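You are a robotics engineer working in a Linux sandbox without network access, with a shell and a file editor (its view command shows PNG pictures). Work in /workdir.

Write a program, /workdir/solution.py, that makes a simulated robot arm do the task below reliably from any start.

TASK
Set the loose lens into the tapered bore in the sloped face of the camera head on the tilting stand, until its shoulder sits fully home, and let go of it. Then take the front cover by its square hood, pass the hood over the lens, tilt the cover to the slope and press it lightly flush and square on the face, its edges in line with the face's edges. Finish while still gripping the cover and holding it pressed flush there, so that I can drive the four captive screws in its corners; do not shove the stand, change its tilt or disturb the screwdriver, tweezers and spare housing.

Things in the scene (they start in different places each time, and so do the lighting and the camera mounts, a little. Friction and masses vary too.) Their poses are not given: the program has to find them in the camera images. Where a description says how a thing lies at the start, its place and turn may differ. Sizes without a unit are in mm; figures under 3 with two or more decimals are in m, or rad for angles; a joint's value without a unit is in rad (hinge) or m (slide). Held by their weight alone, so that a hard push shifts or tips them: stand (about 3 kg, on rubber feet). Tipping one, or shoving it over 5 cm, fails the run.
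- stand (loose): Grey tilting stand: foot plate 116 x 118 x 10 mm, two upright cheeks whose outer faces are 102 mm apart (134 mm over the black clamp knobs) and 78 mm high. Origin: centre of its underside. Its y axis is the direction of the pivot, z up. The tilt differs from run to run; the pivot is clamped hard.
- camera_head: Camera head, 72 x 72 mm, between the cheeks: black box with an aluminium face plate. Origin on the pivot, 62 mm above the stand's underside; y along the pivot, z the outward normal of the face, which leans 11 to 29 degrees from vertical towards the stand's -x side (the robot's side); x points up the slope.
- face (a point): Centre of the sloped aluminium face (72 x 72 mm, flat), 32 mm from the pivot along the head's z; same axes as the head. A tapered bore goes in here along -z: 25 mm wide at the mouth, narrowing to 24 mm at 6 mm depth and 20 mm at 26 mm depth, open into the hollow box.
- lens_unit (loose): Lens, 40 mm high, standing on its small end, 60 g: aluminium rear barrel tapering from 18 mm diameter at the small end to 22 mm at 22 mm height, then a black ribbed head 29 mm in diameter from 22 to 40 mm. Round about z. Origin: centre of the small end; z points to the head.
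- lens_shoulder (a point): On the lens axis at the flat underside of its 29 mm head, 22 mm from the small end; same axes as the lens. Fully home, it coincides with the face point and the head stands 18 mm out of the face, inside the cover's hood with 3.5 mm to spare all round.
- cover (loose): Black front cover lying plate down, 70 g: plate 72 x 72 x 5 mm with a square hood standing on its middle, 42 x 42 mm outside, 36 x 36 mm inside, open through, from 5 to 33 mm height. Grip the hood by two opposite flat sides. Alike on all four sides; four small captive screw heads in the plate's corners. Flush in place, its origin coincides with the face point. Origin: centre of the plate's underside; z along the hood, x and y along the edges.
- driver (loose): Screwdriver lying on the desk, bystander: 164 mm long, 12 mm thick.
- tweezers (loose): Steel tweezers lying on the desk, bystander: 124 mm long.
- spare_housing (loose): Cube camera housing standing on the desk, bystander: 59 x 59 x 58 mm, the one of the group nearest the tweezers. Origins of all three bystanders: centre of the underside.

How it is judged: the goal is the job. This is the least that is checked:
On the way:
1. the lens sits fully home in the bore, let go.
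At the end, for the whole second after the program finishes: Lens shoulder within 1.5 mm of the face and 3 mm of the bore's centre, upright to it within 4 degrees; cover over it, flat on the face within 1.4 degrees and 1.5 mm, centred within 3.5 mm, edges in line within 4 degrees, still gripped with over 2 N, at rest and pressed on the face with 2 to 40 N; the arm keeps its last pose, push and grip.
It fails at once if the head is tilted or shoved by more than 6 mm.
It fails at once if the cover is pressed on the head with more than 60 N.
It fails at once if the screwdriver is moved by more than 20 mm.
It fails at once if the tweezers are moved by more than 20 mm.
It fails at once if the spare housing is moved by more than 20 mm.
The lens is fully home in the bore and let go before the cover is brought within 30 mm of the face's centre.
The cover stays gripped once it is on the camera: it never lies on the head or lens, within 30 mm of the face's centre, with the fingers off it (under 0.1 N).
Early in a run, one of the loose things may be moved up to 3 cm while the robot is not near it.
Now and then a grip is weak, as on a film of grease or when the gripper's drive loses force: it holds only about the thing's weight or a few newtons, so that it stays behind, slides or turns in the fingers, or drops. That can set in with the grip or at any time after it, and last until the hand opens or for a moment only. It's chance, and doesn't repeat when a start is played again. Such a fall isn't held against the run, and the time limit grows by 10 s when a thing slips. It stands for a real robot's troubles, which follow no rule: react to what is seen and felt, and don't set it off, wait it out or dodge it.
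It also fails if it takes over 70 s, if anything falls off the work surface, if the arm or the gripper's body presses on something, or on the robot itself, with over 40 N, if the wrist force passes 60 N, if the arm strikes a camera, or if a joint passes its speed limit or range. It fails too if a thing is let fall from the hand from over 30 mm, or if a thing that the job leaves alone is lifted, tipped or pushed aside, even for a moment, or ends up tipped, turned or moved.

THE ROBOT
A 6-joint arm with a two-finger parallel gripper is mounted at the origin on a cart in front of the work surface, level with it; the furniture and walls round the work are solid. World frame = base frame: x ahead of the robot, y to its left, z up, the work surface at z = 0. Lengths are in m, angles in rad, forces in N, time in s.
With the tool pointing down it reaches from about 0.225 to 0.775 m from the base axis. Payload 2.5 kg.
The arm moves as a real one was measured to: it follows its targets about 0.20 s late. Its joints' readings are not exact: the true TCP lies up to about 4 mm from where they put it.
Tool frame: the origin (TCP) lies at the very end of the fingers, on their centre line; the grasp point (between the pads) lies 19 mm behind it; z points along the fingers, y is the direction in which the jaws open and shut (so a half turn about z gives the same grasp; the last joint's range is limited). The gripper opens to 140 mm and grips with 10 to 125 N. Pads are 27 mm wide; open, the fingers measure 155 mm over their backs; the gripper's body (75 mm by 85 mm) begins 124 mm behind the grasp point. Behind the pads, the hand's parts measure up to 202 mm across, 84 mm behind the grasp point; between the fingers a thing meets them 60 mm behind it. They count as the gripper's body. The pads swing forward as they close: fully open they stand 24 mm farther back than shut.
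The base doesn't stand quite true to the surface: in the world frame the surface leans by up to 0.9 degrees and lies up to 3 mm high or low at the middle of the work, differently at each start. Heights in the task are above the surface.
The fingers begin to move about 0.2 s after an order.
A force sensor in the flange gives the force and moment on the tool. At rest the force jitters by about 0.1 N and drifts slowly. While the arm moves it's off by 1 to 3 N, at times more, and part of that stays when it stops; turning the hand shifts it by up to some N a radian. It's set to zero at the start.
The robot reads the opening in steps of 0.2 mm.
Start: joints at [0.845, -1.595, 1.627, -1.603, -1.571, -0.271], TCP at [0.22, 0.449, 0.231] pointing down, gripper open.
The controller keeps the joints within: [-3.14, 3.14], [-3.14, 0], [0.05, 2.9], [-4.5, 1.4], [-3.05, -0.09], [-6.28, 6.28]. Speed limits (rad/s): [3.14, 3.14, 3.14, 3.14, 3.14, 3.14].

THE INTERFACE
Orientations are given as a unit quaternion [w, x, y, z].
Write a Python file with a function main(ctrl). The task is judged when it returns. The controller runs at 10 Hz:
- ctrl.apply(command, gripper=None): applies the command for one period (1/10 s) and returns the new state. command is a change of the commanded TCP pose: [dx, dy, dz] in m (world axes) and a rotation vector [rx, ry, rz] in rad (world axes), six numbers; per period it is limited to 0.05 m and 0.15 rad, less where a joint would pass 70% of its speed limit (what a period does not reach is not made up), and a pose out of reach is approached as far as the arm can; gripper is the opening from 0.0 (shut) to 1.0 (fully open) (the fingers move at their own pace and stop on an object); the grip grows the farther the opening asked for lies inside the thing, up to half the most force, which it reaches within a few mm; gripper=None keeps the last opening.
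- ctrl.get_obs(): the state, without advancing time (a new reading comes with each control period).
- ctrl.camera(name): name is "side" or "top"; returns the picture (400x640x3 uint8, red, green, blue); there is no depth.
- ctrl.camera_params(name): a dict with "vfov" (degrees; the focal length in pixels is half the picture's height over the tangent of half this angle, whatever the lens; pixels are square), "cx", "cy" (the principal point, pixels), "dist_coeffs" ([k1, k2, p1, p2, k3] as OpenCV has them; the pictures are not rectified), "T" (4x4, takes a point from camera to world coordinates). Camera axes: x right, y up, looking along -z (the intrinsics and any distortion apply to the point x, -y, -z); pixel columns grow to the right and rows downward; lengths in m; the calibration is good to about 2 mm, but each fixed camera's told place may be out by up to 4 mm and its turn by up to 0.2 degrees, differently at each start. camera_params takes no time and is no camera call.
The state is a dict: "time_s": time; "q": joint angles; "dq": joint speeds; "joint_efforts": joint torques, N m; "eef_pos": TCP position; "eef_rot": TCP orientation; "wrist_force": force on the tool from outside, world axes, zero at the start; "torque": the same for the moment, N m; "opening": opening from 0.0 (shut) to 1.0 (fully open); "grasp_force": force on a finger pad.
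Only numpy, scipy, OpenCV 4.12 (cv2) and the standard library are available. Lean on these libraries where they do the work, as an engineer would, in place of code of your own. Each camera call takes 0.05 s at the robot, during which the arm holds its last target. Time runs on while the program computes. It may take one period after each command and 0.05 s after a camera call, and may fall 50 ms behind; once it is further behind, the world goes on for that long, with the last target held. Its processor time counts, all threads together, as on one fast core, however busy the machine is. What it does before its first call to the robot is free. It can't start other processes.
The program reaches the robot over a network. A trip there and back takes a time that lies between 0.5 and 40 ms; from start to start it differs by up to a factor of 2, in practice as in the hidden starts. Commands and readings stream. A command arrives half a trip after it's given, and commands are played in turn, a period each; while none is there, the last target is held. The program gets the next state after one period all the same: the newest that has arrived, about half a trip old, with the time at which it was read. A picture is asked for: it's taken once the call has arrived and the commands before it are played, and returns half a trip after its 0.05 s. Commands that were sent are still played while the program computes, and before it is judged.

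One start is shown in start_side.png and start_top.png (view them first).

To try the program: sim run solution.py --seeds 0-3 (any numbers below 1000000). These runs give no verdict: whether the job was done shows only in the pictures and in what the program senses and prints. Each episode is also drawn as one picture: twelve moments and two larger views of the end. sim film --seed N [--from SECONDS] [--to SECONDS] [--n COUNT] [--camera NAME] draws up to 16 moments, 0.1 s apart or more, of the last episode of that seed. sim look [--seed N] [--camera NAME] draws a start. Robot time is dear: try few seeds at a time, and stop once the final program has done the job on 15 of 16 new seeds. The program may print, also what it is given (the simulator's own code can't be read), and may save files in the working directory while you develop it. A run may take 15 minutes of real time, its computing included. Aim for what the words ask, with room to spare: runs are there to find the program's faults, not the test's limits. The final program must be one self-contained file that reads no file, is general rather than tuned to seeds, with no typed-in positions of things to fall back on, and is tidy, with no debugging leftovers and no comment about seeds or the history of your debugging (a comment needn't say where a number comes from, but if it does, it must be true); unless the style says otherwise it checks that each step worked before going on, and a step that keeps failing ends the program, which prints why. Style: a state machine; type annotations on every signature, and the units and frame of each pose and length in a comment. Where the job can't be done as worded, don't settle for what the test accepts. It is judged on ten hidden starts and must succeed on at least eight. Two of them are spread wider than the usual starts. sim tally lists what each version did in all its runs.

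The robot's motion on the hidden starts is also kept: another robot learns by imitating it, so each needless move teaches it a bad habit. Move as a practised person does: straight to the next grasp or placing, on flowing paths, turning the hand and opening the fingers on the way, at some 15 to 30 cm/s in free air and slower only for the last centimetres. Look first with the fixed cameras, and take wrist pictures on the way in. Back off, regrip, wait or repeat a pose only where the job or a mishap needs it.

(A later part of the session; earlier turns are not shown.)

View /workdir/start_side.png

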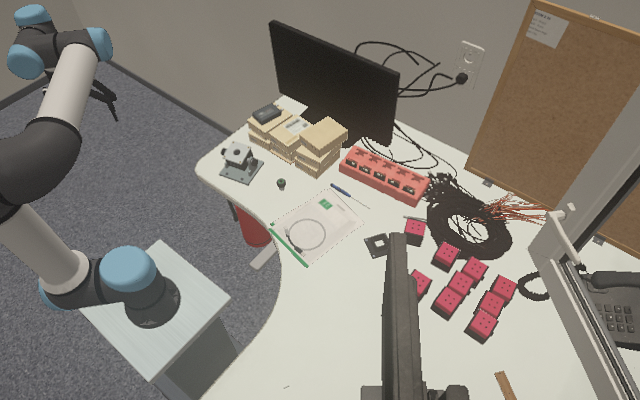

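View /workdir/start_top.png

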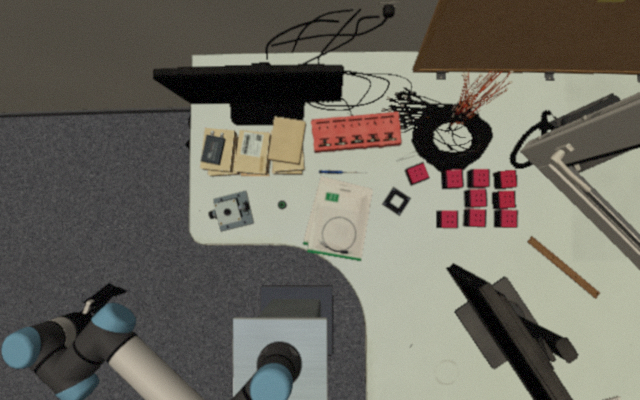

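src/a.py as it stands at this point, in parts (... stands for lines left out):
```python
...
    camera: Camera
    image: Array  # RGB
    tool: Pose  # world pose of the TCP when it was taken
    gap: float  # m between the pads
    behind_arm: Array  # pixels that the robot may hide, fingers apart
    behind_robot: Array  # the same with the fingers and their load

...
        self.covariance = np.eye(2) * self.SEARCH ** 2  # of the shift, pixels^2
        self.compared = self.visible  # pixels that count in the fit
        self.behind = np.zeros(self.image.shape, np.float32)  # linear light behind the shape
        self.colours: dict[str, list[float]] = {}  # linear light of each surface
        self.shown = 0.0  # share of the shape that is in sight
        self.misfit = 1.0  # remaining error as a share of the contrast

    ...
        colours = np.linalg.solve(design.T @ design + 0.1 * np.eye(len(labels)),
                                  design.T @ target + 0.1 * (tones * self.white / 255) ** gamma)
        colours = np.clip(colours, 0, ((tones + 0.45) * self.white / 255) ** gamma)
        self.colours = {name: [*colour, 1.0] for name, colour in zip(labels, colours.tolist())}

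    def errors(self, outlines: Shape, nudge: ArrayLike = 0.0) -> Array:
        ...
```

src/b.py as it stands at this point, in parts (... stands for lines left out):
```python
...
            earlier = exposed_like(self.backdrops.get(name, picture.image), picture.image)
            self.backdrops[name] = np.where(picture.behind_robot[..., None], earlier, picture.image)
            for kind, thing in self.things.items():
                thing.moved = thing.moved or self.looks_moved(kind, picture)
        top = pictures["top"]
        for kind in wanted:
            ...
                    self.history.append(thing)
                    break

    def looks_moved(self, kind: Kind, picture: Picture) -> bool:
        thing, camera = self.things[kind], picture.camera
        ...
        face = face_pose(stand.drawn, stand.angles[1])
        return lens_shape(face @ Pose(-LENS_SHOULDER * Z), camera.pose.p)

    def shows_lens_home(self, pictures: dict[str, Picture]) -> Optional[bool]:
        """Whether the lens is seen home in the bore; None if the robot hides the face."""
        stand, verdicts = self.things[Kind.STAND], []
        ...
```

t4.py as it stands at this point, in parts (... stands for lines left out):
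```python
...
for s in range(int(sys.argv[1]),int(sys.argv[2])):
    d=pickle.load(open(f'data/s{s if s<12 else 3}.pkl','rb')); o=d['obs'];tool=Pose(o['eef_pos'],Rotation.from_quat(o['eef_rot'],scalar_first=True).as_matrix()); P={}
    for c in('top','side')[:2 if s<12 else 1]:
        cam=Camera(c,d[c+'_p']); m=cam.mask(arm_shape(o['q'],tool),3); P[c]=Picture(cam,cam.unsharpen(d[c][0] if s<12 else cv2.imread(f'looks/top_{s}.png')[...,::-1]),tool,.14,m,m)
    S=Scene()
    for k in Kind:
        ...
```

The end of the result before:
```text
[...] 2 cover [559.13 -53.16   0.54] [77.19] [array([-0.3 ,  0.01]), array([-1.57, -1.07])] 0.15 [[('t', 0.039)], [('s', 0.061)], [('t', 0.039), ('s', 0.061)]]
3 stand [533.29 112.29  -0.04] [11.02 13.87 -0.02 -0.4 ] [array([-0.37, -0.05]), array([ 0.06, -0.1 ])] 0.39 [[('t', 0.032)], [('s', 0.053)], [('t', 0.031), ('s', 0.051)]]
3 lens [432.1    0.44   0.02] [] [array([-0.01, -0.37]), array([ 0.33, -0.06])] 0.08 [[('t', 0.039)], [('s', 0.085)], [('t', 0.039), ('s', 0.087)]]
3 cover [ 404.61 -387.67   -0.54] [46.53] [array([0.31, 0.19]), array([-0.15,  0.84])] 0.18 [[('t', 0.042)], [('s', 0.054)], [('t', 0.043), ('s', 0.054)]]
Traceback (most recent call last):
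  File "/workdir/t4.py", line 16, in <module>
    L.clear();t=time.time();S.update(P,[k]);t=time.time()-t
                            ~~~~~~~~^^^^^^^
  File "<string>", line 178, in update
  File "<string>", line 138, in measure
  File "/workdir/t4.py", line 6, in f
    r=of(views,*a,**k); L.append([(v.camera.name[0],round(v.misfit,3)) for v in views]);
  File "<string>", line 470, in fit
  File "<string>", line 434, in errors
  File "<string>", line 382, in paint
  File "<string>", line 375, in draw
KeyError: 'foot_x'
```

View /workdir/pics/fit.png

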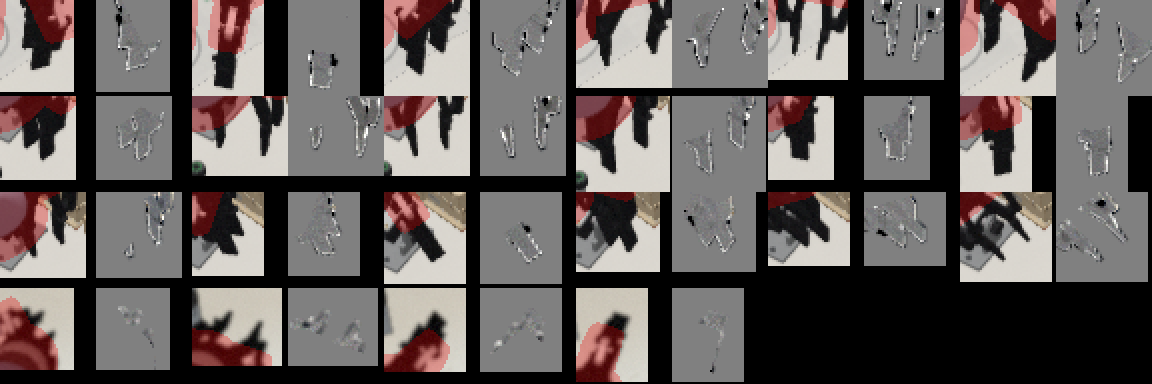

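```bash
cd /workdir; python3 - <<'E'
s=open('src/a.py').read()
s=s.replace('''        self.colours: dict[str, list[float]] = {}  # linear light of each surface
''','''        self.colours = {name: [*(tone * self.white / 255) ** camera.gamma, 1.0]  # linear light
                        for name, tone in TONES.items()}
''')
s=s.replace("self.colours = {name: [*colour, 1.0] for name, colour in zip(labels, colours.tolist())}","self.colours.update({name: [*colour, 1.0] for name, colour in zip(labels, colours)})")
open('src/a.py','w').write(s)
E
sed -i 's/MOST_MISFIT = .*/MOST_MISFIT = {"top": 0.1, "side": 0.16}/' src/b.py
cat > src/c.py <<'E'
# ------------------------------------------------------------------------------- robot

PERIOD = 0.1  # s
TRAVEL_SPEED = 0.28  # m/s
APPROACH_SPEED = 0.12  # m/s
TURN_RATE = 1.0  # rad/s
STIFFNESS = 22e3  # of the arm against a hard thing, N/m
SENSOR = -0.244 * Z  # the flange, m, tool frame
LOAD_ENVELOPE = {None: (1, 0), Kind.LENS: (20, 35), Kind.COVER: (54, 15)}  # radius, length, mm
GRIP_WIDTH = {Kind.LENS: LENS_WIDTH, Kind.COVER: HOOD_WIDTH}


class Setback(Exception):
    """A step did not work, but the job may yet be done."""


class LostGrip(Setback):
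    """The fingers no longer hold their load."""


class Robot:
    """The arm and gripper: smooth motion, pictures and touch."""

    BLEND = 4  # periods over which the path is averaged, which rounds its corners and ends

    def __init__(self, ctrl: Any) -> None:
        self.ctrl = ctrl
        self.cameras = {name: Camera(name, ctrl.camera_params(name)) for name in ("top", "side")}
        self.state = ctrl.get_obs()
        self.target = self.tool  # commanded TCP pose, world
        self.path = deque([self.target] * self.BLEND, self.BLEND)  # latest points of the path, world
        self.wrenches: deque[Array] = deque(maxlen=2)  # latest force (N) and moment (N m), world axes
        self.wanted_gap = self.gap  # m
        self.load: Optional[Kind] = None

    @property
    def tool(self) -> Pose:
        """Measured world pose of the TCP."""
        rotation = Rotation.from_quat(np.roll(self.state["eef_rot"], -1))
        return Pose(np.array(self.state["eef_pos"]), rotation.as_matrix())

    @property
    def gap(self) -> float:
        """Measured distance (m) between the pads."""
        return min(float(self.state["opening"]), 1.0) * FULL_GAP

    @property
    def wrench(self) -> Array:
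        """Force (N) and moment about the sensor (N m) on the tool, world axes."""
        return np.concatenate([self.state["wrist_force"], self.state["torque"]])

    def command(self, target: Pose) -> None:
        """Send the TCP to a world pose for one period, and watch over the grip."""
        change = np.concatenate([target.p - self.target.p, turn_between(self.target.R, target.R)])
        self.state = self.ctrl.apply(change, self.wanted_gap / FULL_GAP)
        self.target = target
        self.wrenches.append(self.wrench)
        if self.load and self.gap < self.wanted_gap + 1.5 * MM:
            raise LostGrip(f"the {self.load.value} slipped out of the fingers")

    def nudge(self, target: Pose) -> None:
        """One small unblended step to a world pose."""
        self.path.extend([target] * self.BLEND)
        self.command(target)

    def advance(self, point: Pose) -> None:
        """Extend the path to a world pose and follow it for one period."""
        self.path.append(point)
        rotation = Rotation.from_matrix([pose.R for pose in self.path]).mean()
        earlier = norm(self.wrench[:3])
        self.command(Pose(np.mean([pose.p for pose in self.path], 0), rotation.as_matrix()))
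        force = self.wrench[:3]
        if norm(force) > max(20.0, earlier + 3.0):
            self.nudge(self.tool.shifted(4 * MM * force / norm(force)))
            raise Setback("the hand ran into something")

    def glide(self, goal: Pose, speed: float) -> None:
        """Head straight for a world pose at a speed (m/s); the next move blends in."""
        self.travel([goal.p], goal.R, speed)

    def travel(self, points: Sequence[Array], orientation: Array, speed: float = TRAVEL_SPEED,
               until: Callable[[], bool] = lambda: False) -> None:
        """Pass the world points (m) at a speed (m/s), turning evenly to the orientation."""
        start = self.path[-1]
        corners = np.array([start.p, *points])
        along = np.cumsum([0, *np.linalg.norm(np.diff(corners, axis=0), axis=1)])
        rotation = turn_between(start.R, orientation)
        count = int(np.ceil(max(along[-1] / speed, norm(rotation) / TURN_RATE) / PERIOD))
        for share in np.linspace(0, 1, count + 1)[1:]:
            if until():
                return
            point = np.array([np.interp(share * along[-1], along, c) for c in corners.T])
            self.advance(Pose(point, turn(share * rotation) @ start.R))

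    def arrive(self, tolerance: float) -> None:
        """Finish the path, until the TCP is within a distance (m) of its end."""
        goal = self.path[-1]
        for period in range(12):
            if period >= self.BLEND - 1 and norm(self.tool.p - goal.p) < tolerance:
                return
            self.advance(goal)

    def look(self, names: Sequence[str] = ("top", "side")) -> dict[str, Picture]:
        """Pictures, each with the hand's pose at the moment it was taken."""
        shots = []
        for name in names:
            before, start = self.state, self.tool
            image = self.ctrl.camera(name)
            self.state = self.ctrl.get_obs()
            share = 1 - 0.05 / max(self.state["time_s"] - before["time_s"], 0.05)
            joints = before["q"] + share * (self.state["q"] - before["q"])
            shots.append((self.cameras[name], image, start.towards(self.tool, share), joints))
        margin = 3 if norm(self.state["dq"]) < 0.15 else 7  # pixels
        pictures = {}
        for camera, image, tool, joints in shots:
            arm = camera.mask(arm_shape(joints, tool), margin)
            hand = camera.mask(hand_envelope(tool, self.gap, LOAD_ENVELOPE[self.load]), margin)
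            pictures[camera.name] = Picture(camera, camera.unsharpen(image), tool, arm,
                                            grown(arm | hand, 4))
        return pictures

    def grip(self, kind: Kind) -> None:
        """Close on a thing, and check its width and the force of the grip."""
        width = GRIP_WIDTH[kind]
        self.wanted_gap = width - 14 * MM
        for period in range(10):
            earlier = self.gap
            self.advance(self.path[-1])
            if period >= 3 and abs(self.gap - earlier) < 0.5 * MM:
                break
        if not width - 10 * MM < self.gap < width + 3 * MM:
            raise LostGrip(f"the fingers did not close squarely on the {kind.value}")
        if self.state["grasp_force"] < 15.0:
            raise LostGrip(f"the grip on the {kind.value} is too weak")
        self.load = kind

    def release(self, gap: float) -> None:
        """Open the fingers to a gap (m), holding still until they are under way."""
        self.load, self.wanted_gap = None, gap
        clear = min(self.gap + 8 * MM, gap - 2 * MM)
        for _ in range(10):
            if self.gap > clear:
                return
            self.advance(self.path[-1])
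        raise Setback("the fingers do not open")

    def tare(self) -> Array:
        """The wrench that the sensor reads while the tool touches nothing."""
        self.state = self.ctrl.get_obs()
        return np.mean([*self.wrenches, self.wrench], 0)

    def push(self, goal: Array, axis: Array, force: float, zero: Array,
             overshoot: float, speed: float) -> Iterator[Array]:
        """Feel along a world axis towards a TCP goal (m, world), then bear on with a force (N).

        The hand comes in at the speed (m/s), slows for the last millimetres and gives way
        sideways. Yields the wrench, less `zero`, in each period in which it bears on something.
        Ends if it passes the goal by the overshoot (m) or has been at it for 8 s.
        """
        touching = False
        for _ in range(80):
            wrench = self.wrench - zero
            thrust = -wrench[:3] @ axis
            sideways = wrench[:3] + thrust * axis
            remaining = (goal - self.target.p) @ axis
            if remaining < -overshoot:
                return
            if thrust > 0.5 * force:
                yield wrench
            if thrust < 2.0:
                step = PERIOD * np.clip(6 * (remaining - 1.5 * MM), 6 * MM, speed)
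            elif touching:
                step = np.clip(0.35 * (force - thrust) / STIFFNESS, -MM, MM)
            else:  # The target runs ahead of the arm: take that lead back at first touch.
                step = (self.tool.p - self.target.p) @ axis + 0.7 * force / STIFFNESS
            touching = thrust >= 2.0
            give = 0.35 * sideways / STIFFNESS if norm(sideways) > 1.0 else 0.0
            self.nudge(self.target.shifted(step * axis + give))


# --------------------------------------------------------------------------------- job

OPEN_GAP = {Kind.LENS: 54 * MM, Kind.COVER: 56 * MM}  # between the pads before a grip, m
LENS_GRIP_HEIGHT = 26.5 * MM  # of the TCP, m, lens frame: the fingertips clear the shoulder
CRUISE_HEIGHT = 0.15  # of the TCP, m, world: over the stand and its lens
VIEWPOINT = np.array([0.24, 0.33, 0.22])  # TCP, m, world: the arm is out of the cameras' way
SEATING_FORCE = 8.0  # N
PRESSING_FORCE = 13.0  # N
# Where to feel for the bore after each miss, m, face frame.
SEARCH_PATTERN = 3.5 * MM * np.array([[0, 0, 0], [0.7, -0.7, 0], [-0.7, 0.7, 0],
                                      [0.7, 0.7, 0], [-0.7, -0.7, 0]])
MOST_TRIES = 5
TIME_LIMIT = 70.0  # s


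class State(Enum):
    SURVEY = auto()
    PICK_LENS = auto()
    RIGHT_LENS = auto()
    CARRY_LENS = auto()
    SEAT_LENS = auto()
    PICK_COVER = auto()
    CARRY_COVER = auto()
    PRESS_COVER = auto()
    BACK_AWAY = auto()
    DONE = auto()


class Job:
    """The state machine. Each state's method does one step, checks it and names the next."""

    def __init__(self, ctrl: Any) -> None:
        self.robot = Robot(ctrl)
        self.scene = Scene()
        self.held = Pose(np.zeros(3))  # pose of the load, tool frame
        self.lens_home = False
        self.setbacks = dict.fromkeys(State, 0)

    def run(self) -> None:
        state = State.SURVEY
        while state is not State.DONE:
            try:
                state = getattr(self, state.name.lower())()
            except Setback as setback:
                print(f"{self.robot.state['time_s']:.1f} s, {state.name}: {setback}")
                self.setbacks[state] += 1
                if self.setbacks[state] >= MOST_TRIES:
                    print(f"Giving up: {state.name} failed {MOST_TRIES} times.")
                    return
                if isinstance(setback, LostGrip):
                    self.robot.load = None
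                state = State.BACK_AWAY
        print("The lens is home and the cover is held pressed flush.")

    def survey(self) -> State:
        """Find what is still needed, and choose the step to go on with."""
        scene = self.scene
        pictures = self.robot.look()
        scene.update(pictures, [Kind.STAND])
        if not scene.knows(Kind.STAND):
            raise Setback("the stand is not to be seen")
        if self.robot.load:
            return State.CARRY_LENS if self.robot.load is Kind.LENS else State.CARRY_COVER
        self.lens_home = Kind.LENS in scene.things and bool(scene.shows_lens_home(pictures))
        needed = Kind.COVER if self.lens_home else Kind.LENS
        scene.update(pictures, [needed, Kind.COVER])
        if not scene.knows(needed):
            raise Setback(f"the {needed.value} is not to be seen lying free on the desk")
        if self.lens_home:
            return State.PICK_COVER
        return State.RIGHT_LENS if scene.things[needed].posture is FALLEN else State.PICK_LENS

    def pick_lens(self) -> State:
        robot = self.robot
        lens, orientation = self.approach(Kind.LENS, LENS_HEIGHT + 14 * MM)
        robot.glide(Pose(lens.apply(LENS_GRIP_HEIGHT * Z), orientation), APPROACH_SPEED)
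        robot.arrive(8 * MM)
        robot.grip(Kind.LENS)
        self.take(lens)
        self.scene.update(robot.look(["top"]), [Kind.STAND])
        return State.CARRY_LENS

    def right_lens(self) -> State:
        raise Setback("fallen")

    def carry_lens(self) -> State:
        # Jaws askew to the slope, so that the top camera sees the lens between the fingers.
        self.carry(pointing_down(25 * DEG), entry=45 * MM, hover=7 * MM)
        return State.SEAT_LENS

    def seat_lens(self) -> State:
        robot = self.robot
        face = self.sight_load()
        offset = SEARCH_PATTERN[self.setbacks[State.SEAT_LENS]]
        home = self.tool_for(face @ Pose(offset - LENS_SHOULDER * Z), robot.target.R)
        normal = face.R[:, 2]
        zero = self.line_up(home.shifted((LENS_SHOULDER + 4 * MM) * normal))
        bearing = deque(maxlen=3)  # how far (m) short of home in the latest periods of contact
        for _ in robot.push(home.p, -normal, SEATING_FORCE, zero, overshoot=8 * MM, speed=15 * MM):
            bearing.append((robot.tool.p - home.p) @ normal)
            if len(bearing) == 3 and np.ptp(bearing) < 0.25 * MM:
                break
        else:
            raise Setback("the lens found no seat")
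        if bearing[-1] > 12 * MM:
            raise Setback(f"the lens stopped {bearing[-1] / MM:.0f} mm short of home")
        robot.release(OPEN_GAP[Kind.COVER])
        robot.glide(robot.target.shifted(45 * MM * normal), APPROACH_SPEED)
        self.scene.things[Kind.LENS].moved = True
        self.lens_home = abs(bearing[-1]) < 3.5 * MM
        return State.PICK_COVER if self.lens_home else State.BACK_AWAY

    def pick_cover(self) -> State:
        """Grip the hood with the fingertips down on the plate, so that they can press on it."""
        robot = self.robot
        cover, orientation = self.approach(Kind.COVER, 45 * MM)
        setback = pad_setback(OPEN_GAP[Kind.COVER])
        touch = cover.apply((PLATE_THICKNESS - setback) * Z)  # TCP, m, world
        robot.glide(Pose(touch + 4 * MM * Z, orientation), APPROACH_SPEED)
        zero = robot.tare()
        robot.arrive(8 * MM)
        if next(robot.push(touch, -Z, 6.0, zero, overshoot=8 * MM, speed=10 * MM), None) is None:
            raise Setback("the fingertips did not find the cover's plate")
        cover = cover.shifted((robot.tool.p - touch) * Z)
        if abs(robot.tool.p[2] - touch[2]) < 5 * MM:
            self.scene.desk_points.append(cover.p)
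        rise = setback - pad_setback(HOOD_WIDTH) + 0.4 * MM  # the pads swing down as they close
        robot.path.extend([Pose(robot.tool.p + rise * Z, orientation)] * robot.BLEND)
        robot.grip(Kind.COVER)
        self.take(cover)
        return State.CARRY_COVER

    def carry_cover(self) -> State:
        face = self.scene.face()
        quarters = round(azimuth(face.R.T @ self.robot.target.R[:, 1]) / (90 * DEG))
        self.carry(pointing_down(quarters * 90 * DEG), entry=65 * MM, hover=25 * MM)
        return State.PRESS_COVER

    def press_cover(self) -> State:
        """Press on, and rock the plate flat: until the face bears on it well inside its edges."""
        robot = self.robot
        face = self.sight_load()
        flush, normal = self.tool_for(face, robot.target.R), face.R[:, 2]
        zero = self.line_up(flush.shifted((LENS_HEIGHT - LENS_SHOULDER + 4 * MM) * normal))
        steady = 0
        for wrench in robot.push(flush.p, -normal, PRESSING_FORCE, zero,
                                 overshoot=8 * MM, speed=15 * MM):
            plate = (robot.tool @ self.held).p  # m, world
            if (plate - face.p) @ normal > 11 * MM:
                raise Setback("the cover caught on the lens")
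            thrust = wrench[:3] @ normal
            moment = wrench[3:] - np.cross(plate - robot.tool.apply(SENSOR), wrench[:3])
            pressure = np.cross(normal, moment) / thrust  # its centre, m from the plate's, world axes
            lopsided = np.abs(pressure @ face.R).max() / PLATE_HALF
            steady = steady + 1 if lopsided < 0.55 and abs(thrust - PRESSING_FORCE) < 3.0 else 0
            if steady == 3:
                if robot.state["grasp_force"] < 5.0:
                    raise Setback("the grip on the cover is too weak")
                return State.DONE
            if lopsided > 0.3:
                pivot = pressure / max(lopsided, 1.0)
                rock = turn(0.15 * DEG * np.cross(pivot, normal) / PLATE_HALF)
                robot.steer(Pose(plate + pivot, rock) @ Pose(-plate - pivot))
        raise Setback("the cover did not settle flush")

    def back_away(self) -> State:
        """After a mishap: rise clear, and get out of the cameras' way if they must look anew."""
        robot = self.robot
        if not robot.load:
            robot.release(OPEN_GAP[Kind.COVER])
        here = robot.path[-1]
        robot.glide(here.shifted(-35 * MM * here.R[:, 2]), APPROACH_SPEED)
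        if robot.load and self.scene.knows(Kind.STAND):
            return State.CARRY_LENS if robot.load is Kind.LENS else State.CARRY_COVER
        above = np.array([*robot.path[-1].p[:2], VIEWPOINT[2]])
        robot.travel([above, VIEWPOINT], pointing_down(azimuth(here.R[:, 1])))
        robot.arrive(10 * MM)
        return State.SURVEY

    def jaw_orientation(self, kind: Kind, thing: Pose) -> Array:
        """A world orientation for gripping that leaves the fingers room and needs little turning."""
        if kind is Kind.LENS:
            options = np.arange(-90, 91, 15) * DEG
        else:
            options = azimuth(thing.R[:, 0]) % (90 * DEG) - np.array([0, 90]) * DEG
        backs = np.array([[-60, 100], [-38, 40], [38, 40], [60, 100]]) * MM  # sideways, height
        points = [thing.p + backs @ [turn(option * Z) @ X, Z] for option in options]
        room = np.minimum(self.scene.room(kind, np.array(points)), 22 * MM).sum(1)
        return pointing_down(options[np.argmax(room - 8 * MM * np.abs(options - 5 * DEG))])

    def approach(self, kind: Kind, height: float) -> tuple[Pose, Array]:
        """Bring the open hand to a height (m) over a thing, looking again on the way in.

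        Returns the thing's world pose and the hand's world orientation.
        """
        robot, scene = self.robot, self.scene
        if kind not in scene.things:
            raise Setback(f"the {kind.value} has not been seen")
        robot.wanted_gap = OPEN_GAP[kind]

        def head_in(reach: float) -> tuple[Pose, Array]:
            thing, start = scene.locate(kind), robot.path[-1].p
            orientation = self.jaw_orientation(kind, thing)
            over = thing.p + (height + 45 * MM) * Z
            route = [over]
            along, stand = (over - start)[:2], (scene.locate(Kind.STAND).p - start)[:2]
            share = min((stand @ along / norm(along) + 0.12) / norm(along), 1.0)
            past_stand = start + share * (over - start)
            if share > 0 and past_stand[2] < CRUISE_HEIGHT:
                route.insert(0, np.array([*past_stand[:2], CRUISE_HEIGHT]))
            robot.travel(route, orientation,
                         until=lambda: norm((robot.path[-1].p - over)[:2]) < reach)
            return thing, orientation

        def review(pictures: dict[str, Picture]) -> None:
            scene.update(pictures, [kind] if self.lens_home else list(Kind))
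            if self.lens_home and scene.shows_lens_home(pictures) is False:
                raise Setback("the lens is not home")
            if not scene.knows(kind) or scene.things[kind].posture is FALLEN:
                raise Setback(f"the {kind.value} is no longer as it was seen")

        if norm((robot.tool.p - scene.locate(kind).p)[:2]) > 0.22:
            head_in(reach=0.09)
            review(robot.look(["top"]))
        thing, orientation = head_in(reach=0.0)
        robot.glide(Pose(thing.p + height * Z, orientation), APPROACH_SPEED)
        robot.arrive(5 * MM)
        pictures = robot.look()
        review(pictures)
        scene.see_wrist(pictures["top"])
        scene.see_hand({"side": pictures["side"]}, robot.gap)
        return scene.locate(kind), orientation

    def take(self, thing: Pose) -> None:
        """Note how a thing at a world pose sits in the hand, the pads having centred it."""
        held = self.robot.tool.inverse() @ thing
        self.held = Pose(held.p * [1, 0, 1], held.R)

    def tool_for(self, seat: Pose, orientation: Array) -> Pose:
        """World TCP pose, near an orientation, that puts the load's origin and z on the seat's."""
        axis = orientation @ self.held.R[:, 2]
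        orientation = Rotation.align_vectors(seat.R[:, 2], axis)[0].as_matrix() @ orientation
        return Pose(seat.p - orientation @ self.held.p, orientation)

    def carry(self, orientation: Array, entry: float, hover: float) -> None:
        """Lift the load and bring it down the face's axis from `entry` to `hover` (m above it).

        `orientation` is the hand's, in the face frame.
        """
        robot, scene = self.robot, self.scene
        if not scene.knows(Kind.STAND):
            raise Setback("the stand is no longer where it was seen")
        face, start = scene.face(), robot.path[-1]
        seated, normal = self.tool_for(face, face.R @ orientation), face.R[:, 2]
        gate = seated.p + entry * normal
        route, away = [gate], (start.p - gate) * [1, 1, 0]
        if norm(away) > 0.05:
            robot.glide(start.shifted(15 * MM * Z), 0.15)
            route.insert(0, gate + away * min(0.11 / norm(away), 1.0))
            route.insert(0, start.p + 65 * MM * Z)
        robot.travel(route, seated.R)
        robot.glide(seated.shifted(hover * normal), APPROACH_SPEED)
        robot.arrive(2.5 * MM)

    def sight_load(self) -> Pose:
        """See the hand and its load beside the face; returns the face's world pose."""
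        kind, pictures = self.robot.load, self.robot.look()
        self.scene.update(pictures, [])
        if not self.scene.knows(Kind.STAND):
            raise Setback("the stand is no longer where it was seen")
        self.held = self.scene.see_hand(pictures, GRIP_WIDTH[kind] - MM, kind, self.held)
        return self.scene.face()

    def line_up(self, start: Pose) -> Array:
        """Go to the world TCP pose from which to feel ahead; returns the sensor's zero there."""
        robot, here = self.robot, self.robot.target
        count = 2 + int(max(norm(start.p - here.p) / (5 * MM),
                            norm(turn_between(here.R, start.R)) / (2 * DEG)))
        for share in np.linspace(0, 1, count + 1)[1:]:
            robot.nudge(here.towards(start, 1 - (1 - share) ** 2))
        return robot.tare()


def main(ctrl: Any) -> None:
    Job(ctrl).run()
E
python3 - <<'E'
s=open('src/c.py').read()
s=s.replace('''            self.nudge(self.target.shifted(step * axis + give))
''','''            self.nudge(self.path[-1].shifted(step * axis + give))

    def steer(self, motion: Pose) -> None:
        """Add a small rigid motion (world frame) to the next step of a push."""
        self.path[-1] = motion @ self.path[-1]
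''')
open('src/c.py','w').write(s)
s=open('src/a.py').read()
s=s.replace("    gap: float  # m between the pads\n","")
open('src/a.py','w').write(s)
E
sed -i 's/tool,.14,m,m/tool,m,m/' t4.py
cat > src/dev.py <<'E'

import pickle,time,traceback
np.set_printoptions(suppress=True,precision=2,linewidth=200)
REC=dict(log=[],ims=[],txt=[],frames=[])
def vimg(v,shape,n=56,k=3):
    e=np.zeros(v.image.shape)
    if v.compared.any(): e[v.compared]=v.errors(v.camera.outlines(shape)).reshape(-1,3)
    a=v.image.copy(); a[~v.visible]=a[~v.visible]*.7+np.array([70,0,0])
    o=np.zeros((n,2*n,3),np.uint8)
    for i,x in enumerate((a,np.clip(128+2*e,0,255))): x=x[:n,:n]; o[:x.shape[0],i*n:i*n+x.shape[1]]=x
    return o
def main(ctrl):
    global fit
    class C:
        def __getattr__(s,n): return getattr(ctrl,n)
        def apply(s,c,g=None):
            o=ctrl.apply(c,HOOK(job,g,cur[0]) if 'HOOK' in globals() else g); REC['log'].append({**o,'st':cur[0],'cp':job.robot.target.p+c[:3]}); return o
        def camera(s,n):
            im=ctrl.camera(n); REC['frames'].append((n,ctrl.get_obs(),im)); return im
    cur=[''];job=Job(C()); R=job.robot; S=job.scene; ctx=['']
    def P(*a,v=0):
        t='%.1f '%R.state['time_s']+' '.join(str(round(float(x),2) if isinstance(x,float) else x) for x in a); REC['txt'].append(t)
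        if not v: print(t)
    of=fit
    def fit(views,m,*a,**k):
        r=of(views,m,*a,**k)
        P(' fit',ctx[0],r*1000,*['%s sh%s ex%s d%.2f sd%s mis%.3f shown%.2f'%(v.camera.name,v.shift,v.expected,v.doubt,np.sqrt(np.diag(v.covariance)),v.misfit,v.shown) for v in views],v=not ctx[0])
        if ctx[0]: REC['ims']+=[vimg(v,m(r,v.camera.pose.p)) for v in views]
        return r
    def wrap(o,n,pre=None,post=None):
        f=getattr(o,n)
        def g(*a,**k):
            if pre: pre(*a)
            r=f(*a,**k)
            if post: post(r,*a)
            return r
        setattr(o,n,g)
    for st in State:
        if st is not State.DONE: wrap(job,st.name.lower(),lambda st=st:(cur.__setitem__(0,st.name),P(st.name,v=1)))
    wrap(S,'see_hand',lambda *a:ctx.__setitem__(0,'hand'),lambda *a:ctx.__setitem__(0,''))
    wrap(S,'shows_lens_home',lambda *a:ctx.__setitem__(0,'home'),lambda r,*a:(ctx.__setitem__(0,''),P(' home',r,v=r is not False)))
    wrap(S,'see_wrist',None,lambda *a:P(' cap',[h.shift for h in S.hand_sightings[-1:] if h.point[2]>.3]))
    wrap(S,'looks_moved',None,lambda r,k,p:r and P(' MOVED',k,p.camera.name))
    op=R.push
    def push(goal,axis,force,zero,**k):
        F=S.face(); n=0; R0=R.target.R; REC['push']=(F,zero,job.held); cop=[]
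        try:
            for w in op(goal,axis,force,zero,**k):
                n+=1; pl=(R.tool@job.held).p; m=w[3:]-np.cross(pl-R.tool.apply(SENSOR),w[:3]); cop.append((np.cross(-axis,m)/(w[:3]@-axis)@F.R*1000)[:2].round())
                P('  bear',(R.tool.p-goal)@F.R*1000,w[:3]@F.R,cop[-1],turn_between(R0,R.tool.R)@F.R/DEG,v=1); yield w
        finally: P(' push',cur[0],'n',n,'off',(R.tool.p-goal)@(F.R if axis[2]>-.999 else np.eye(3))*1000,'F',(R.wrench-zero)[:3]@F.R,'cop',*cop[1:2],*cop[-1:],'rot',turn_between(R0,R.tool.R)@F.R/DEG,'tilt',np.arccos(F.R[2,2])/DEG)
    R.push=push
    try:
        job.run()
        if 'AFTER' in globals(): cur[0]='after'; AFTER(job)
    except Exception: print(traceback.format_exc()[-900:])
    finally:
        P('things',*[(k.value,t.drawn.p*1000,t.angles/DEG) for k,t in S.things.items()],v=1)
        name='%d'%(ctrl.camera_params('top')['T'][0,3]*1e7%1e5); print('rec',name); REC['p']={c:ctrl.camera_params(c) for c in('top','side')}
        if 'push' in REC: F,z,h=REC['push']; REC['push']=(F.p,F.R,z,h.p,h.R)
        pickle.dump(REC,open(f'data/r{name}.pkl','wb'))
E
cat > mk.sh <<'E'
cat src/a.py src/b.py src/c.py > solution.py; cat solution.py src/dev.py $1 > dev.py
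E
cat > src/wig.py <<'E'
def AFTER(job):
    R=job.robot;F=job.scene.face();t=R.target
    for d in (X,-X,Y,-Y,0*X):
        for i in range(5): R.nudge(t.shifted(F.R@d*.0003))
E
export OMP_NUM_THREADS=1 OPENBLAS_NUM_THREADS=1; python3 t4.py 4 24 | cut -c1-230;  sh mk.sh src/wig.py; sim run dev.py --seeds 0-1
```

```text
4 stand [519.58 140.82  -0.33] [-3.41 21.44 -0.25  0.76] [array([-0.43,  0.48]), array([0.64, 0.74])] 0.54 [[('t', 0.031)], [('s', 0.043)], [('t', 0.03), ('s', 0.036)]]
4 lens [515.96 -65.18  -0.29] [] [array([-0.08, -0.2 ]), array([1.72, 0.5 ])] 0.13 [[('t', 0.038)], [('s', 0.09)], [('t', 0.038), ('s', 0.079)]]
4 cover [ 418.23 -375.54    0.86] [30.17] [array([0.23, 0.13]), array([2.42, 0.39])] 0.22 [[('t', 0.042)], [('s', 0.05)], [('t', 0.042), ('s', 0.049)]]
5 stand [473.75 165.31   0.23] [ 2.13 12.85  0.48  0.1 ] [array([0.02, 0.32]), array([-0.99, -0.23])] 0.53 [[('t', 0.036)], [('s', 0.044)], [('t', 0.032), ('s', 0.038)]]
5 lens [570.73 -74.15   0.21] [] [array([ 0.15, -0.14]), array([-0.31, -0.09])] 0.11 [[('t', 0.038)], [('s', 0.075)], [('t', 0.038), ('s', 0.075)]]
5 cover [ 575.59 -394.18   -0.86] [14.57] [array([0.23, 0.19])] 0.2 [[('t', 0.04)], [('s', 0.106)], [('t', 0.041)]]
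6 stand [508.54 184.56   1.29] [ 5.1  28.22 -0.14  0.96] [array([ 0.06, -0.25]), array([ 0.71, -2.55])] 0.52 [[('t', 0.032)], [('s', 0.048)], [('t', 0.029), ('s', 0.043)]]
6 lens [ 419.38 -440.28   -0.84] [] [array([0.14, 0.26]), array([-0.04, -1.71])] 0.06 [[('t', 0.033)], [('s', 0.084)], [('t', 0.031), ('s', 0.083)]]
6 cover [471.27 -26.53   1.04] [25.08] [array([ 0.29, -0.14]), array([ 0.65, -2.29])] 0.12 [[('t', 0.038)], [('s', 0.057)], [('t', 0.038), ('s', 0.056)]]
7 stand [538.76 129.35   0.66] [ 0.64 16.61  0.3  -0.15] [array([-0.38,  0.07]), array([-1.16, -1.46])] 0.34 [[('t', 0.032)], [('s', 0.05)], [('t', 0.032), ('s', 0.044)]]
7 lens [ 486.36 -463.18    0.04] [] [array([ 0.16, -0.44])] 0.07 [[('t', 0.039)], [('s', 0.153)], [('t', 0.039)]]
7 cover [470.68  -3.51   1.06] [60.18] [array([0.17, 0.21]), array([-1.05, -0.78])] 0.16 [[('t', 0.039)], [('s', 0.061)], [('t', 0.037), ('s', 0.061)]]
8 stand [490.67 218.56   0.07] [16.78 25.67 -0.29  0.34] [array([-0.  ,  0.56]), array([-0.01,  0.15])] 0.37 [[('t', 0.031)], [('s', 0.047)], [('t', 0.03), ('s', 0.044)]]
8 lens [466.65 -40.86   0.19] [] [array([-0.28,  0.16]), array([-0.  , -0.02])] 0.07 [[('t', 0.036)], [('s', 0.086)], [('t', 0.036), ('s', 0.086)]]
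8 cover [ 458.53 -411.06    0.43] [65.63] [array([ 0.22, -0.11]), array([ 0.47, -0.37])] 0.18 [[('t', 0.042)], [('s', 0.058)], [('t', 0.042), ('s', 0.058)]]
9 stand [503.11 211.74  -0.97] [16.39 23.6  -0.56  0.73] [array([0.2 , 0.56]), array([-2.55,  2.1 ])] 0.4 [[('t', 0.031)], [('s', 0.049)], [('t', 0.027), ('s', 0.045)]]
9 lens [ 454.75 -365.44    0.67] [] [array([ 0. , -0.1]), array([-1.91,  1.12])] 0.07 [[('t', 0.029)], [('s', 0.08)], [('t', 0.029), ('s', 0.078)]]
9 cover [484.69  59.23  -1.27] [69.22] [array([-0.2 ,  0.37]), array([-2.56,  1.73])] 0.16 [[('t', 0.041)], [('s', 0.063)], [('t', 0.041), ('s', 0.057)]]
10 stand [508.79 174.24   0.4 ] [-1.33 20.26  0.31  1.05] [array([-0.37,  0.12]), array([-1.68, -0.9 ])] 0.43 [[('t', 0.036)], [('s', 0.047)], [('t', 0.031), ('s', 0.04)]]
10 lens [554.38  54.02   0.7 ] [] [array([-0.39, -0.23]), array([-1.47, -0.9 ])] 0.08 [[('t', 0.03)], [('s', 0.086)], [('t', 0.03), ('s', 0.086)]]
10 cover [ 441.68 -378.38   -0.29] [67.12] [array([ 0.23, -0.09]), array([-0.94, -0.34])] 0.15 [[('t', 0.033)], [('s', 0.057)], [('t', 0.033), ('s', 0.057)]]
11 stand [523.14 228.76   0.85] [-4.78 14.57 -0.46  0.23] [array([-0.42,  0.65]), array([-0.26, -1.23])] 0.49 [[('t', 0.366)], [('t', 0.035)], [('s', 0.062)], [('t', 0.034), ('s', 0.059)]]
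11 lens [478.25  48.93  -0.02] [] [array([0.48, 0.31]), array([ 0.67, -1.27])] 0.09 [[('t', 0.032)], [('s', 0.086)], [('t', 0.028), ('s', 0.082)]]
11 cover [ 385.5  -471.46    1.21] [33.79] [array([-0.17,  0.38])] 0.12 [[('t', 0.041)], [('s', 0.167)], [('t', 0.041)]]
12 stand [522.76 248.06   0.  ] [-2.76 17.44  0.26  0.56] [array([-0.03, -0.09])] 0.21 [[('t', 0.042)], [('t', 0.04)]]
12 lens [ 539.93 -345.82   -0.  ] [] [array([-0.28, -0.33])] 0.04 [[('t', 0.05)], [('t', 0.046)]]
12 cover [550.89  91.37   0.  ] [63.66] [array([-0.35, -0.41])] 0.11 [[('t', 0.051)], [('t', 0.052)]]
13 stand [515.89 151.97   0.  ] [ 2.04 14.08 -0.44 -0.59] [array([-0.25, -0.28])] 0.23 [[('t', 0.04)], [('t', 0.037)]]
13 lens [573.62  31.22   0.  ] [] [array([0.48, 0.01])] 0.05 [[('t', 0.037)], [('t', 0.034)]]
13 cover [ 577.26 -425.28    0.  ] [56.59] [array([ 0.29, -0.25])] 0.09 [[('t', 0.033)], [('t', 0.035)]]
14 stand [454.52 219.57   0.  ] [19.55 21.99 -0.19  1.01] [array([-0.07, -0.38])] 0.26 [[('t', 0.041)], [('t', 0.038)]]
14 lens [ 575.64 -314.8     0.  ] [] [array([0.12, 0.  ])] 0.05 [[('t', 0.033)], [('t', 0.033)]]
14 cover [478.46  11.82  -0.  ] [12.28] [array([ 0.36, -0.15])] 0.08 [[('t', 0.029)], [('t', 0.029)]]
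15 stand [485.55  93.51   0.  ] [-4.77 20.54 -0.39  0.63] [array([-0.26,  0.54])] 0.26 [[('t', 0.043)], [('t', 0.04)]]
15 lens [429.36 -22.67   0.  ] [] [array([0.04, 0.51])] 0.06 [[('t', 0.034)], [('t', 0.033)]]
15 cover [ 609.51 -366.07    0.  ] [40.99] [array([ 0.49, -0.59])] 0.1 [[('t', 0.038)], [('t', 0.038)]]
16 stand [488.97  68.16  -0.  ] [ 3.57 21.7  -0.11  0.42] [array([0.39, 0.66])] 0.41 [[('t', 0.38)], [('t', 0.031)], [('t', 0.03)]]
16 lens [ 564.46 -373.82   -0.  ] [] [array([0.04, 0.16])] 0.06 [[('t', 0.04)], [('t', 0.04)]]
16 cover [562.71 -76.26  -0.  ] [-2.18] [array([ 0.4 , -0.58])] 0.13 [[('t', 0.053)], [('t', 0.052)]]
17 stand [537.13 205.32   0.  ] [ 5.35 16.19  0.24 -0.19] [array([-0.36,  0.39])] 0.24 [[('t', 0.049)], [('t', 0.047)]]
17 lens [ 392.11 -373.79    0.  ] [] [array([ 0.09, -0.49])] 0.06 [[('t', 0.03)], [('t', 0.029)]]
17 cover [531.25 -13.61   0.  ] [51.2] [array([-0.19,  0.02])] 0.13 [[('t', 0.035)], [('t', 0.035)]]
18 stand [535.   205.76   0.  ] [-3.79 26.89 -0.67  0.73] [array([-0.51,  0.36])] 0.32 [[('t', 0.035)], [('t', 0.03)]]
18 lens [ 422.67 -319.14    0.  ] [] [array([0.3 , 0.42])] 0.07 [[('t', 0.032)], [('t', 0.031)]]
18 cover [550.42  -4.98   0.  ] [-0.74] [array([0.21, 0.36])] 0.16 [[('t', 0.057)], [('t', 0.055)]]
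19 stand [509.14 221.63  -0.  ] [-3.6  16.92  0.05  0.72] [array([ 0.01, -0.07])] 0.34 [[('t', 0.033)], [('t', 0.031)]]
19 lens [ 421.9  -435.35    0.  ] [] [array([0.6 , 0.15])] 0.06 [[('t', 0.05)], [('t', 0.049)]]
19 cover [524.82  38.53  -0.  ] [72.06] [array([0.34, 0.14])] 0.15 [[('t', 0.042)], [('t', 0.042)]]
20 stand [521.99 250.69   0.  ] [ 9.69 18.54  1.17 -0.78] [array([-0.73, -0.02])] 0.22 [[('t', 0.037)], [('t', 0.031)]]
20 lens [ 396.46 -394.22    0.  ] [] [array([0.27, 0.09])] 0.05 [[('t', 0.031)], [('t', 0.03)]]
20 cover [486.77  19.89   0.  ] [65.88] [array([-0.07,  0.41])] 0.12 [[('t', 0.042)], [('t', 0.042)]]
21 stand [464.19 240.68  -0.  ] [-5.26 21.73  0.36  0.47] [array([0.06, 0.08])] 0.36 [[('t', 0.033)], [('t', 0.032)]]
21 lens [566.45 -69.29   0.  ] [] [array([-0.18, -0.25])] 0.07 [[('t', 0.034)], [('t', 0.032)]]
21 cover [ 367.44 -367.44    0.  ] [50.94] [array([ 0.35, -0.28])] 0.16 [[('t', 0.042)], [('t', 0.044)]]
22 stand [514.98 157.64   0.  ] [11.49 19.49 -0.34  0.56] [array([-0.4 ,  0.28])] 0.31 [[('t', 0.033)], [('t', 0.032)]]
22 lens [ 437.95 -475.06    0.  ] [] [array([0.51, 0.1 ])] 0.08 [[('t', 0.042)], [('t', 0.04)]]
22 cover [484.25  -5.22   0.  ] [70.69] [array([-0.59,  0.07])] 0.14 [[('t', 0.045)], [('t', 0.044)]]
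23 stand [530.97 259.41   0.  ] [-4.72 21.85  0.9   0.05] [array([-0.38,  0.36])] 0.34 [[('t', 0.032)], [('t', 0.029)]]
23 lens [ 583.46 -343.4    -0.  ] [] [array([-0.28,  0.55])] 0.06 [[('t', 0.04)], [('t', 0.035)]]
23 cover [551.46  40.5    0.  ] [46.01] [array([-0.3 ,  0.23])] 0.14 [[('t', 0.045)], [('t', 0.048)]]
seed 0: ran (63.18 s, 2.04 s of it while the program computed)
  peaks (forces smoothed over 0.04 s; joint_speed as a share of its limit): {'wrist_N': 18.57, 'joint_speed': 0.34}
  printed:
    4.3  cap [array([-0.51, -0.71])]
    4.3  fit hand [0.61] side sh[-1.28  1.29] ex[-1.35  0.28] d0.84 sd[0.03 0.04] mis0.085 shown0.44
    7.8  MOVED Kind.LENS top
    7.8  fit hand [-3.51 -0.27 -0.9   9.97] top sh[-0.17 -0.58] ex[ 0.13 -0.3 ] d0.62 sd[0.04 0.04] mis0.076 shown0.58 side sh[-0.94  1.29] ex[-1.3   1.06] d0.47 sd[0.02 0.02] mis0.072 shown0.71
    10.5  push SEAT_LENS n 4 off [0.06 0.02 1.17] F [-3.11 -1.04  8.9 ] cop [-23.  -5.] [-21.  -0.] rot [-0.   -0.03  0.01] tilt 24.5
    12.9  fit home [] top sh[0.36 1.31] ex[-0.02  0.59] d5.00 sd[0.05 0.05] mis0.068 shown1.00
    14.3  fit home [] top sh[0.36 1.32] ex[-0.02  0.59] d5.00 sd[0.05 0.05] mis0.068 shown1.00
    14.3  fit home [] side sh[-2.49  1.48] ex[-1.95  0.86] d5.00 sd[0.04 0.04] mis0.081 shown1.00
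    14.3  cap [array([-0.55, -1.11])]
    14.3  fit hand [0.24] side sh[-1.97  1.3 ] ex[-1.38  1.  ] d0.58 sd[0.03 0.04] mis0.099 shown0.39
    15.7  push PICK_COVER n 1 off [ 0.2  -0.18  1.43] F [2.03 1.65 7.67] cop [5. 1.] rot [-0.03 -0.04  0.01] tilt 24.5
    16.1 s, PICK_COVER: the hand ran into something
    20.8  MOVED Kind.COVER side
    20.8  fit home [] top sh[0.34 1.34] ex[-0.02  0.59] d5.00 sd[0.04 0.04] mis0.064 shown1.00
    20.8  fit home [] side sh[-2.49  1.48] ex[-1.95  0.86] d5.00 sd[0.04 0.04] mis0.081 shown1.00
    23.5  fit home [] top sh[0.38 1.3 ] ex[-0.02  0.59] d5.00 sd[0.05 0.05] mis0.067 shown1.00
    24.8  fit home [] top sh[0.34 1.3 ] ex[-0.02  0.59] d5.00 sd[0.05 0.05] mis0.068 shown1.00
    24.8  fit home [] side sh[-2.48  1.48] ex[-1.95  0.86] d5.00 sd[0.05 0.04] mis0.084 shown1.00
    24.8  cap [array([-0.57, -1.2 ])]
    24.8  fit hand [0.31] side sh[-1.98  1.49] ex[-1.93  1.29] d0.21 sd[0.03 0.04] mis0.097 shown0.40
    26.5  push PICK_COVER n 1 off [ 0.16 -0.14  0.13] F [1.21 0.95 6.52] cop [20. 20.] rot [-0.02 -0.03  0.01] tilt 24.5
    26.9 s, PICK_COVER: the hand ran into something
    31.6  MOVED Kind.COVER side
    31.6  fit home [] top sh[0.34 1.34] ex[-0.02  0.59] d5.00 sd[0.04 0.05] mis0.065 shown1.00
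    31.6  fit home [] side sh[-2.49  1.47] ex[-1.95  0.86] d5.00 sd[0.05 0.04] mis0.081 shown1.00
    34.4  fit home [] top sh[0.35 1.34] ex[-0.02  0.59] d5.00 sd[0.05 0.05] mis0.066 shown1.00
    35.7  fit home [] top sh[0.34 1.32] ex[-0.02  0.59] d5.00 sd[0.05 0.06] mis0.068 shown1.00
    35.7  fit home [] side sh[-2.49  1.48] ex[-1.95  0.86] d5.00 sd[0.05 0.04] mis0.081 shown1.00
    35.7  cap [array([-0.58, -1.05])]
    35.7  fit hand [0.07] side sh[-1.98  1.39] ex[-1.96  1.38] d0.18 sd[0.03 0.04] mis0.092 shown0.40
    37.4  push PICK_COVER n 1 off [ 0.13 -0.12  0.07] F [1.76 0.86 6.19] cop [-3. 21.] rot [-0.02 -0.03  0.01] tilt 24.5
    37.8 s, PICK_COVER: the hand ran into something
    42.4  MOVED Kind.COVER top
    42.4  fit home [] top sh[0.32 1.36] ex[-0.02  0.59] d5.00 sd[0.05 0.05] mis0.063 shown1.00
    42.4  fit home [] side sh[-2.48  1.48] ex[-1.95  0.86] d5.00 sd[0.05 0.04] mis0.082 shown1.00
    45.2  fit home [] top sh[0.35 1.32] ex[-0.02  0.59] d5.00 sd[0.05 0.05] mis0.067 shown1.00
    46.5  fit home [] top sh[0.36 1.31] ex[-0.02  0.59] d5.00 sd[0.05 0.05] mis0.068 shown1.00
    46.5  fit home [] side sh[-2.48  1.48] ex[-1.95  0.86] d5.00 sd[0.04 0.04] mis0.081 shown1.00
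    46.5  cap [array([-0.63, -1.18])]
    46.5  fit hand [0.31] side sh[-2.03  1.44] ex[-1.96  1.38] d0.16 sd[0.02 0.03] mis0.088 shown0.41
    48.2  push PICK_COVER n 1 off [ 0.12 -0.11  0.04] F [1.5  0.44 5.84] cop [ 2. 41.] rot [-0.02 -0.02  0.01] tilt 24.5
    48.6 s, PICK_COVER: the hand ran into something
    53.2  MOVED Kind.COVER side
    53.2  fit home [] top sh[0.36 1.32] ex[-0.02  0.59] d5.00 sd[0.05 0.05] mis0.066 shown1.00
    53.2  fit home [] side sh[-2.49  1.48] ex[-1.95  0.86] d5.00 sd[0.05 0.04] mis0.082 shown1.00
    55.9  fit home [] top sh[0.35 1.32] ex[-0.02  0.59] d5.00 sd[0.04 0.05] mis0.066 shown1.00
    57.3  fit home [] top sh[0.39 1.26] ex[-0.02  0.59] d5.00 sd[0.04 0.04] mis0.066 shown1.00
    57.3  fit home [] side sh[-2.49  1.48] ex[-1.95  0.86] d5.00 sd[0.05 0.04] mis0.081 shown1.00
    57.3  cap [array([-0.57, -1.26])]
    57.3  fit hand [0.08] side sh[-1.98  1.39] ex[-1.98  1.4 ] d0.16 sd[0.03 0.04] mis0.108 shown0.39
    59.0  push PICK_COVER n 1 off [ 0.09 -0.1   0.02] F [0.95 1.3  5.5 ] cop [20.  4.] rot [-0.02 -0.02  0.  ] tilt 24.5
    59.4 s, PICK_COVER: the hand ran into something
    Giving up: PICK_COVER failed 5 times.
    rec 25268
seed 1: ran (36.98 s, 0.98 s of it while the program computed)
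  peaks (forces smoothed over 0.04 s; joint_speed as a share of its limit): {'wrist_N': 18.15, 'joint_speed': 0.31}
  printed:
    5.0  cap [array([-1.7 ,  0.51])]
    5.0  fit hand [0.45] side sh[-0.61  0.17] ex[1.45 0.19] d1.11 sd[0.12 0.14] mis0.166 shown0.28
    6.2 s, PICK_LENS: the fingers did not close squarely on the lens
    11.0  MOVED Kind.LENS top
    11.0  fit home [] top sh[ 0.42 -1.63] ex[-0.29 -0.2 ] d5.00 sd[0.22 0.22] mis0.157 shown1.00
    11.0  fit home [] side sh[ 2.34 -0.1 ] ex[2.39 0.36] d5.00 sd[0.2  0.18] mis0.229 shown1.00
    11.0  home False
    15.2  cap [array([-1.78,  0.63])]
    15.2  fit hand [-0.51] side sh[-2.8  -6.05] ex[1.43 0.19] d1.06 sd[0.24 0.33] mis0.097 shown0.11
    20.2  MOVED Kind.LENS top
    20.2  fit hand [-3.36 -3.32 -2.82 32.83] top sh[-1.18  1.39] ex[-1.41  0.51] d1.05 sd[0.05 0.05] mis0.058 shown0.20 side sh[1.04 0.95] ex[1.27 0.22] d0.96 sd[0.05 0.08] mis0.073 shown0.15
    23.0  push SEAT_LENS n 4 off [ 0.37 -0.16  0.58] F [0.34 0.36 5.01] cop [-20.  -1.] [ -6. -22.] rot [-0.03 -0.06  0.01] tilt 15.84
    25.7  fit home [] top sh[0.41 0.18] ex[-0.29 -0.2 ] d5.00 sd[0.07 0.07] mis0.060 shown1.00
    25.7  cap [array([-1.67,  1.46])]
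    25.7  fit hand [0.44] side sh[0.85 0.97] ex[0.96 0.85] d0.38 sd[0.04 0.07] mis0.103 shown0.26
    27.1  push PICK_COVER n 1 off [ 0.32 -0.11  1.37] F [ 1.93  1.59 13.27] cop [-41.  24.] rot [-0.04 -0.04  0.01] tilt 15.84
    29.6  MOVED Kind.COVER top
    29.6  fit hand [-0.05 -0.5   3.4   9.51] top sh[-1.05  1.57] ex[-1.19  1.33] d0.22 sd[0.07 0.04] mis0.030 shown0.32 side sh[0.79 0.78] ex[0.99 1.  ] d0.22 sd[0.05 0.07] mis0.069 shown0.33
    33.2  push PRESS_COVER n 8 off [ 0.39 -0.22 -1.85] F [-2.46  0.61 12.14] cop [24. 22.] [18. 12.] rot [ 0.4  -0.62  0.01] tilt 15.84
    The lens is home and the cover is held pressed flush.
    rec 17118
seed 0 drawn, picture: /workdir/pics/film_16_0.png
seed 1 drawn, picture: /workdir/pics/film_16_1.png
2 run
```

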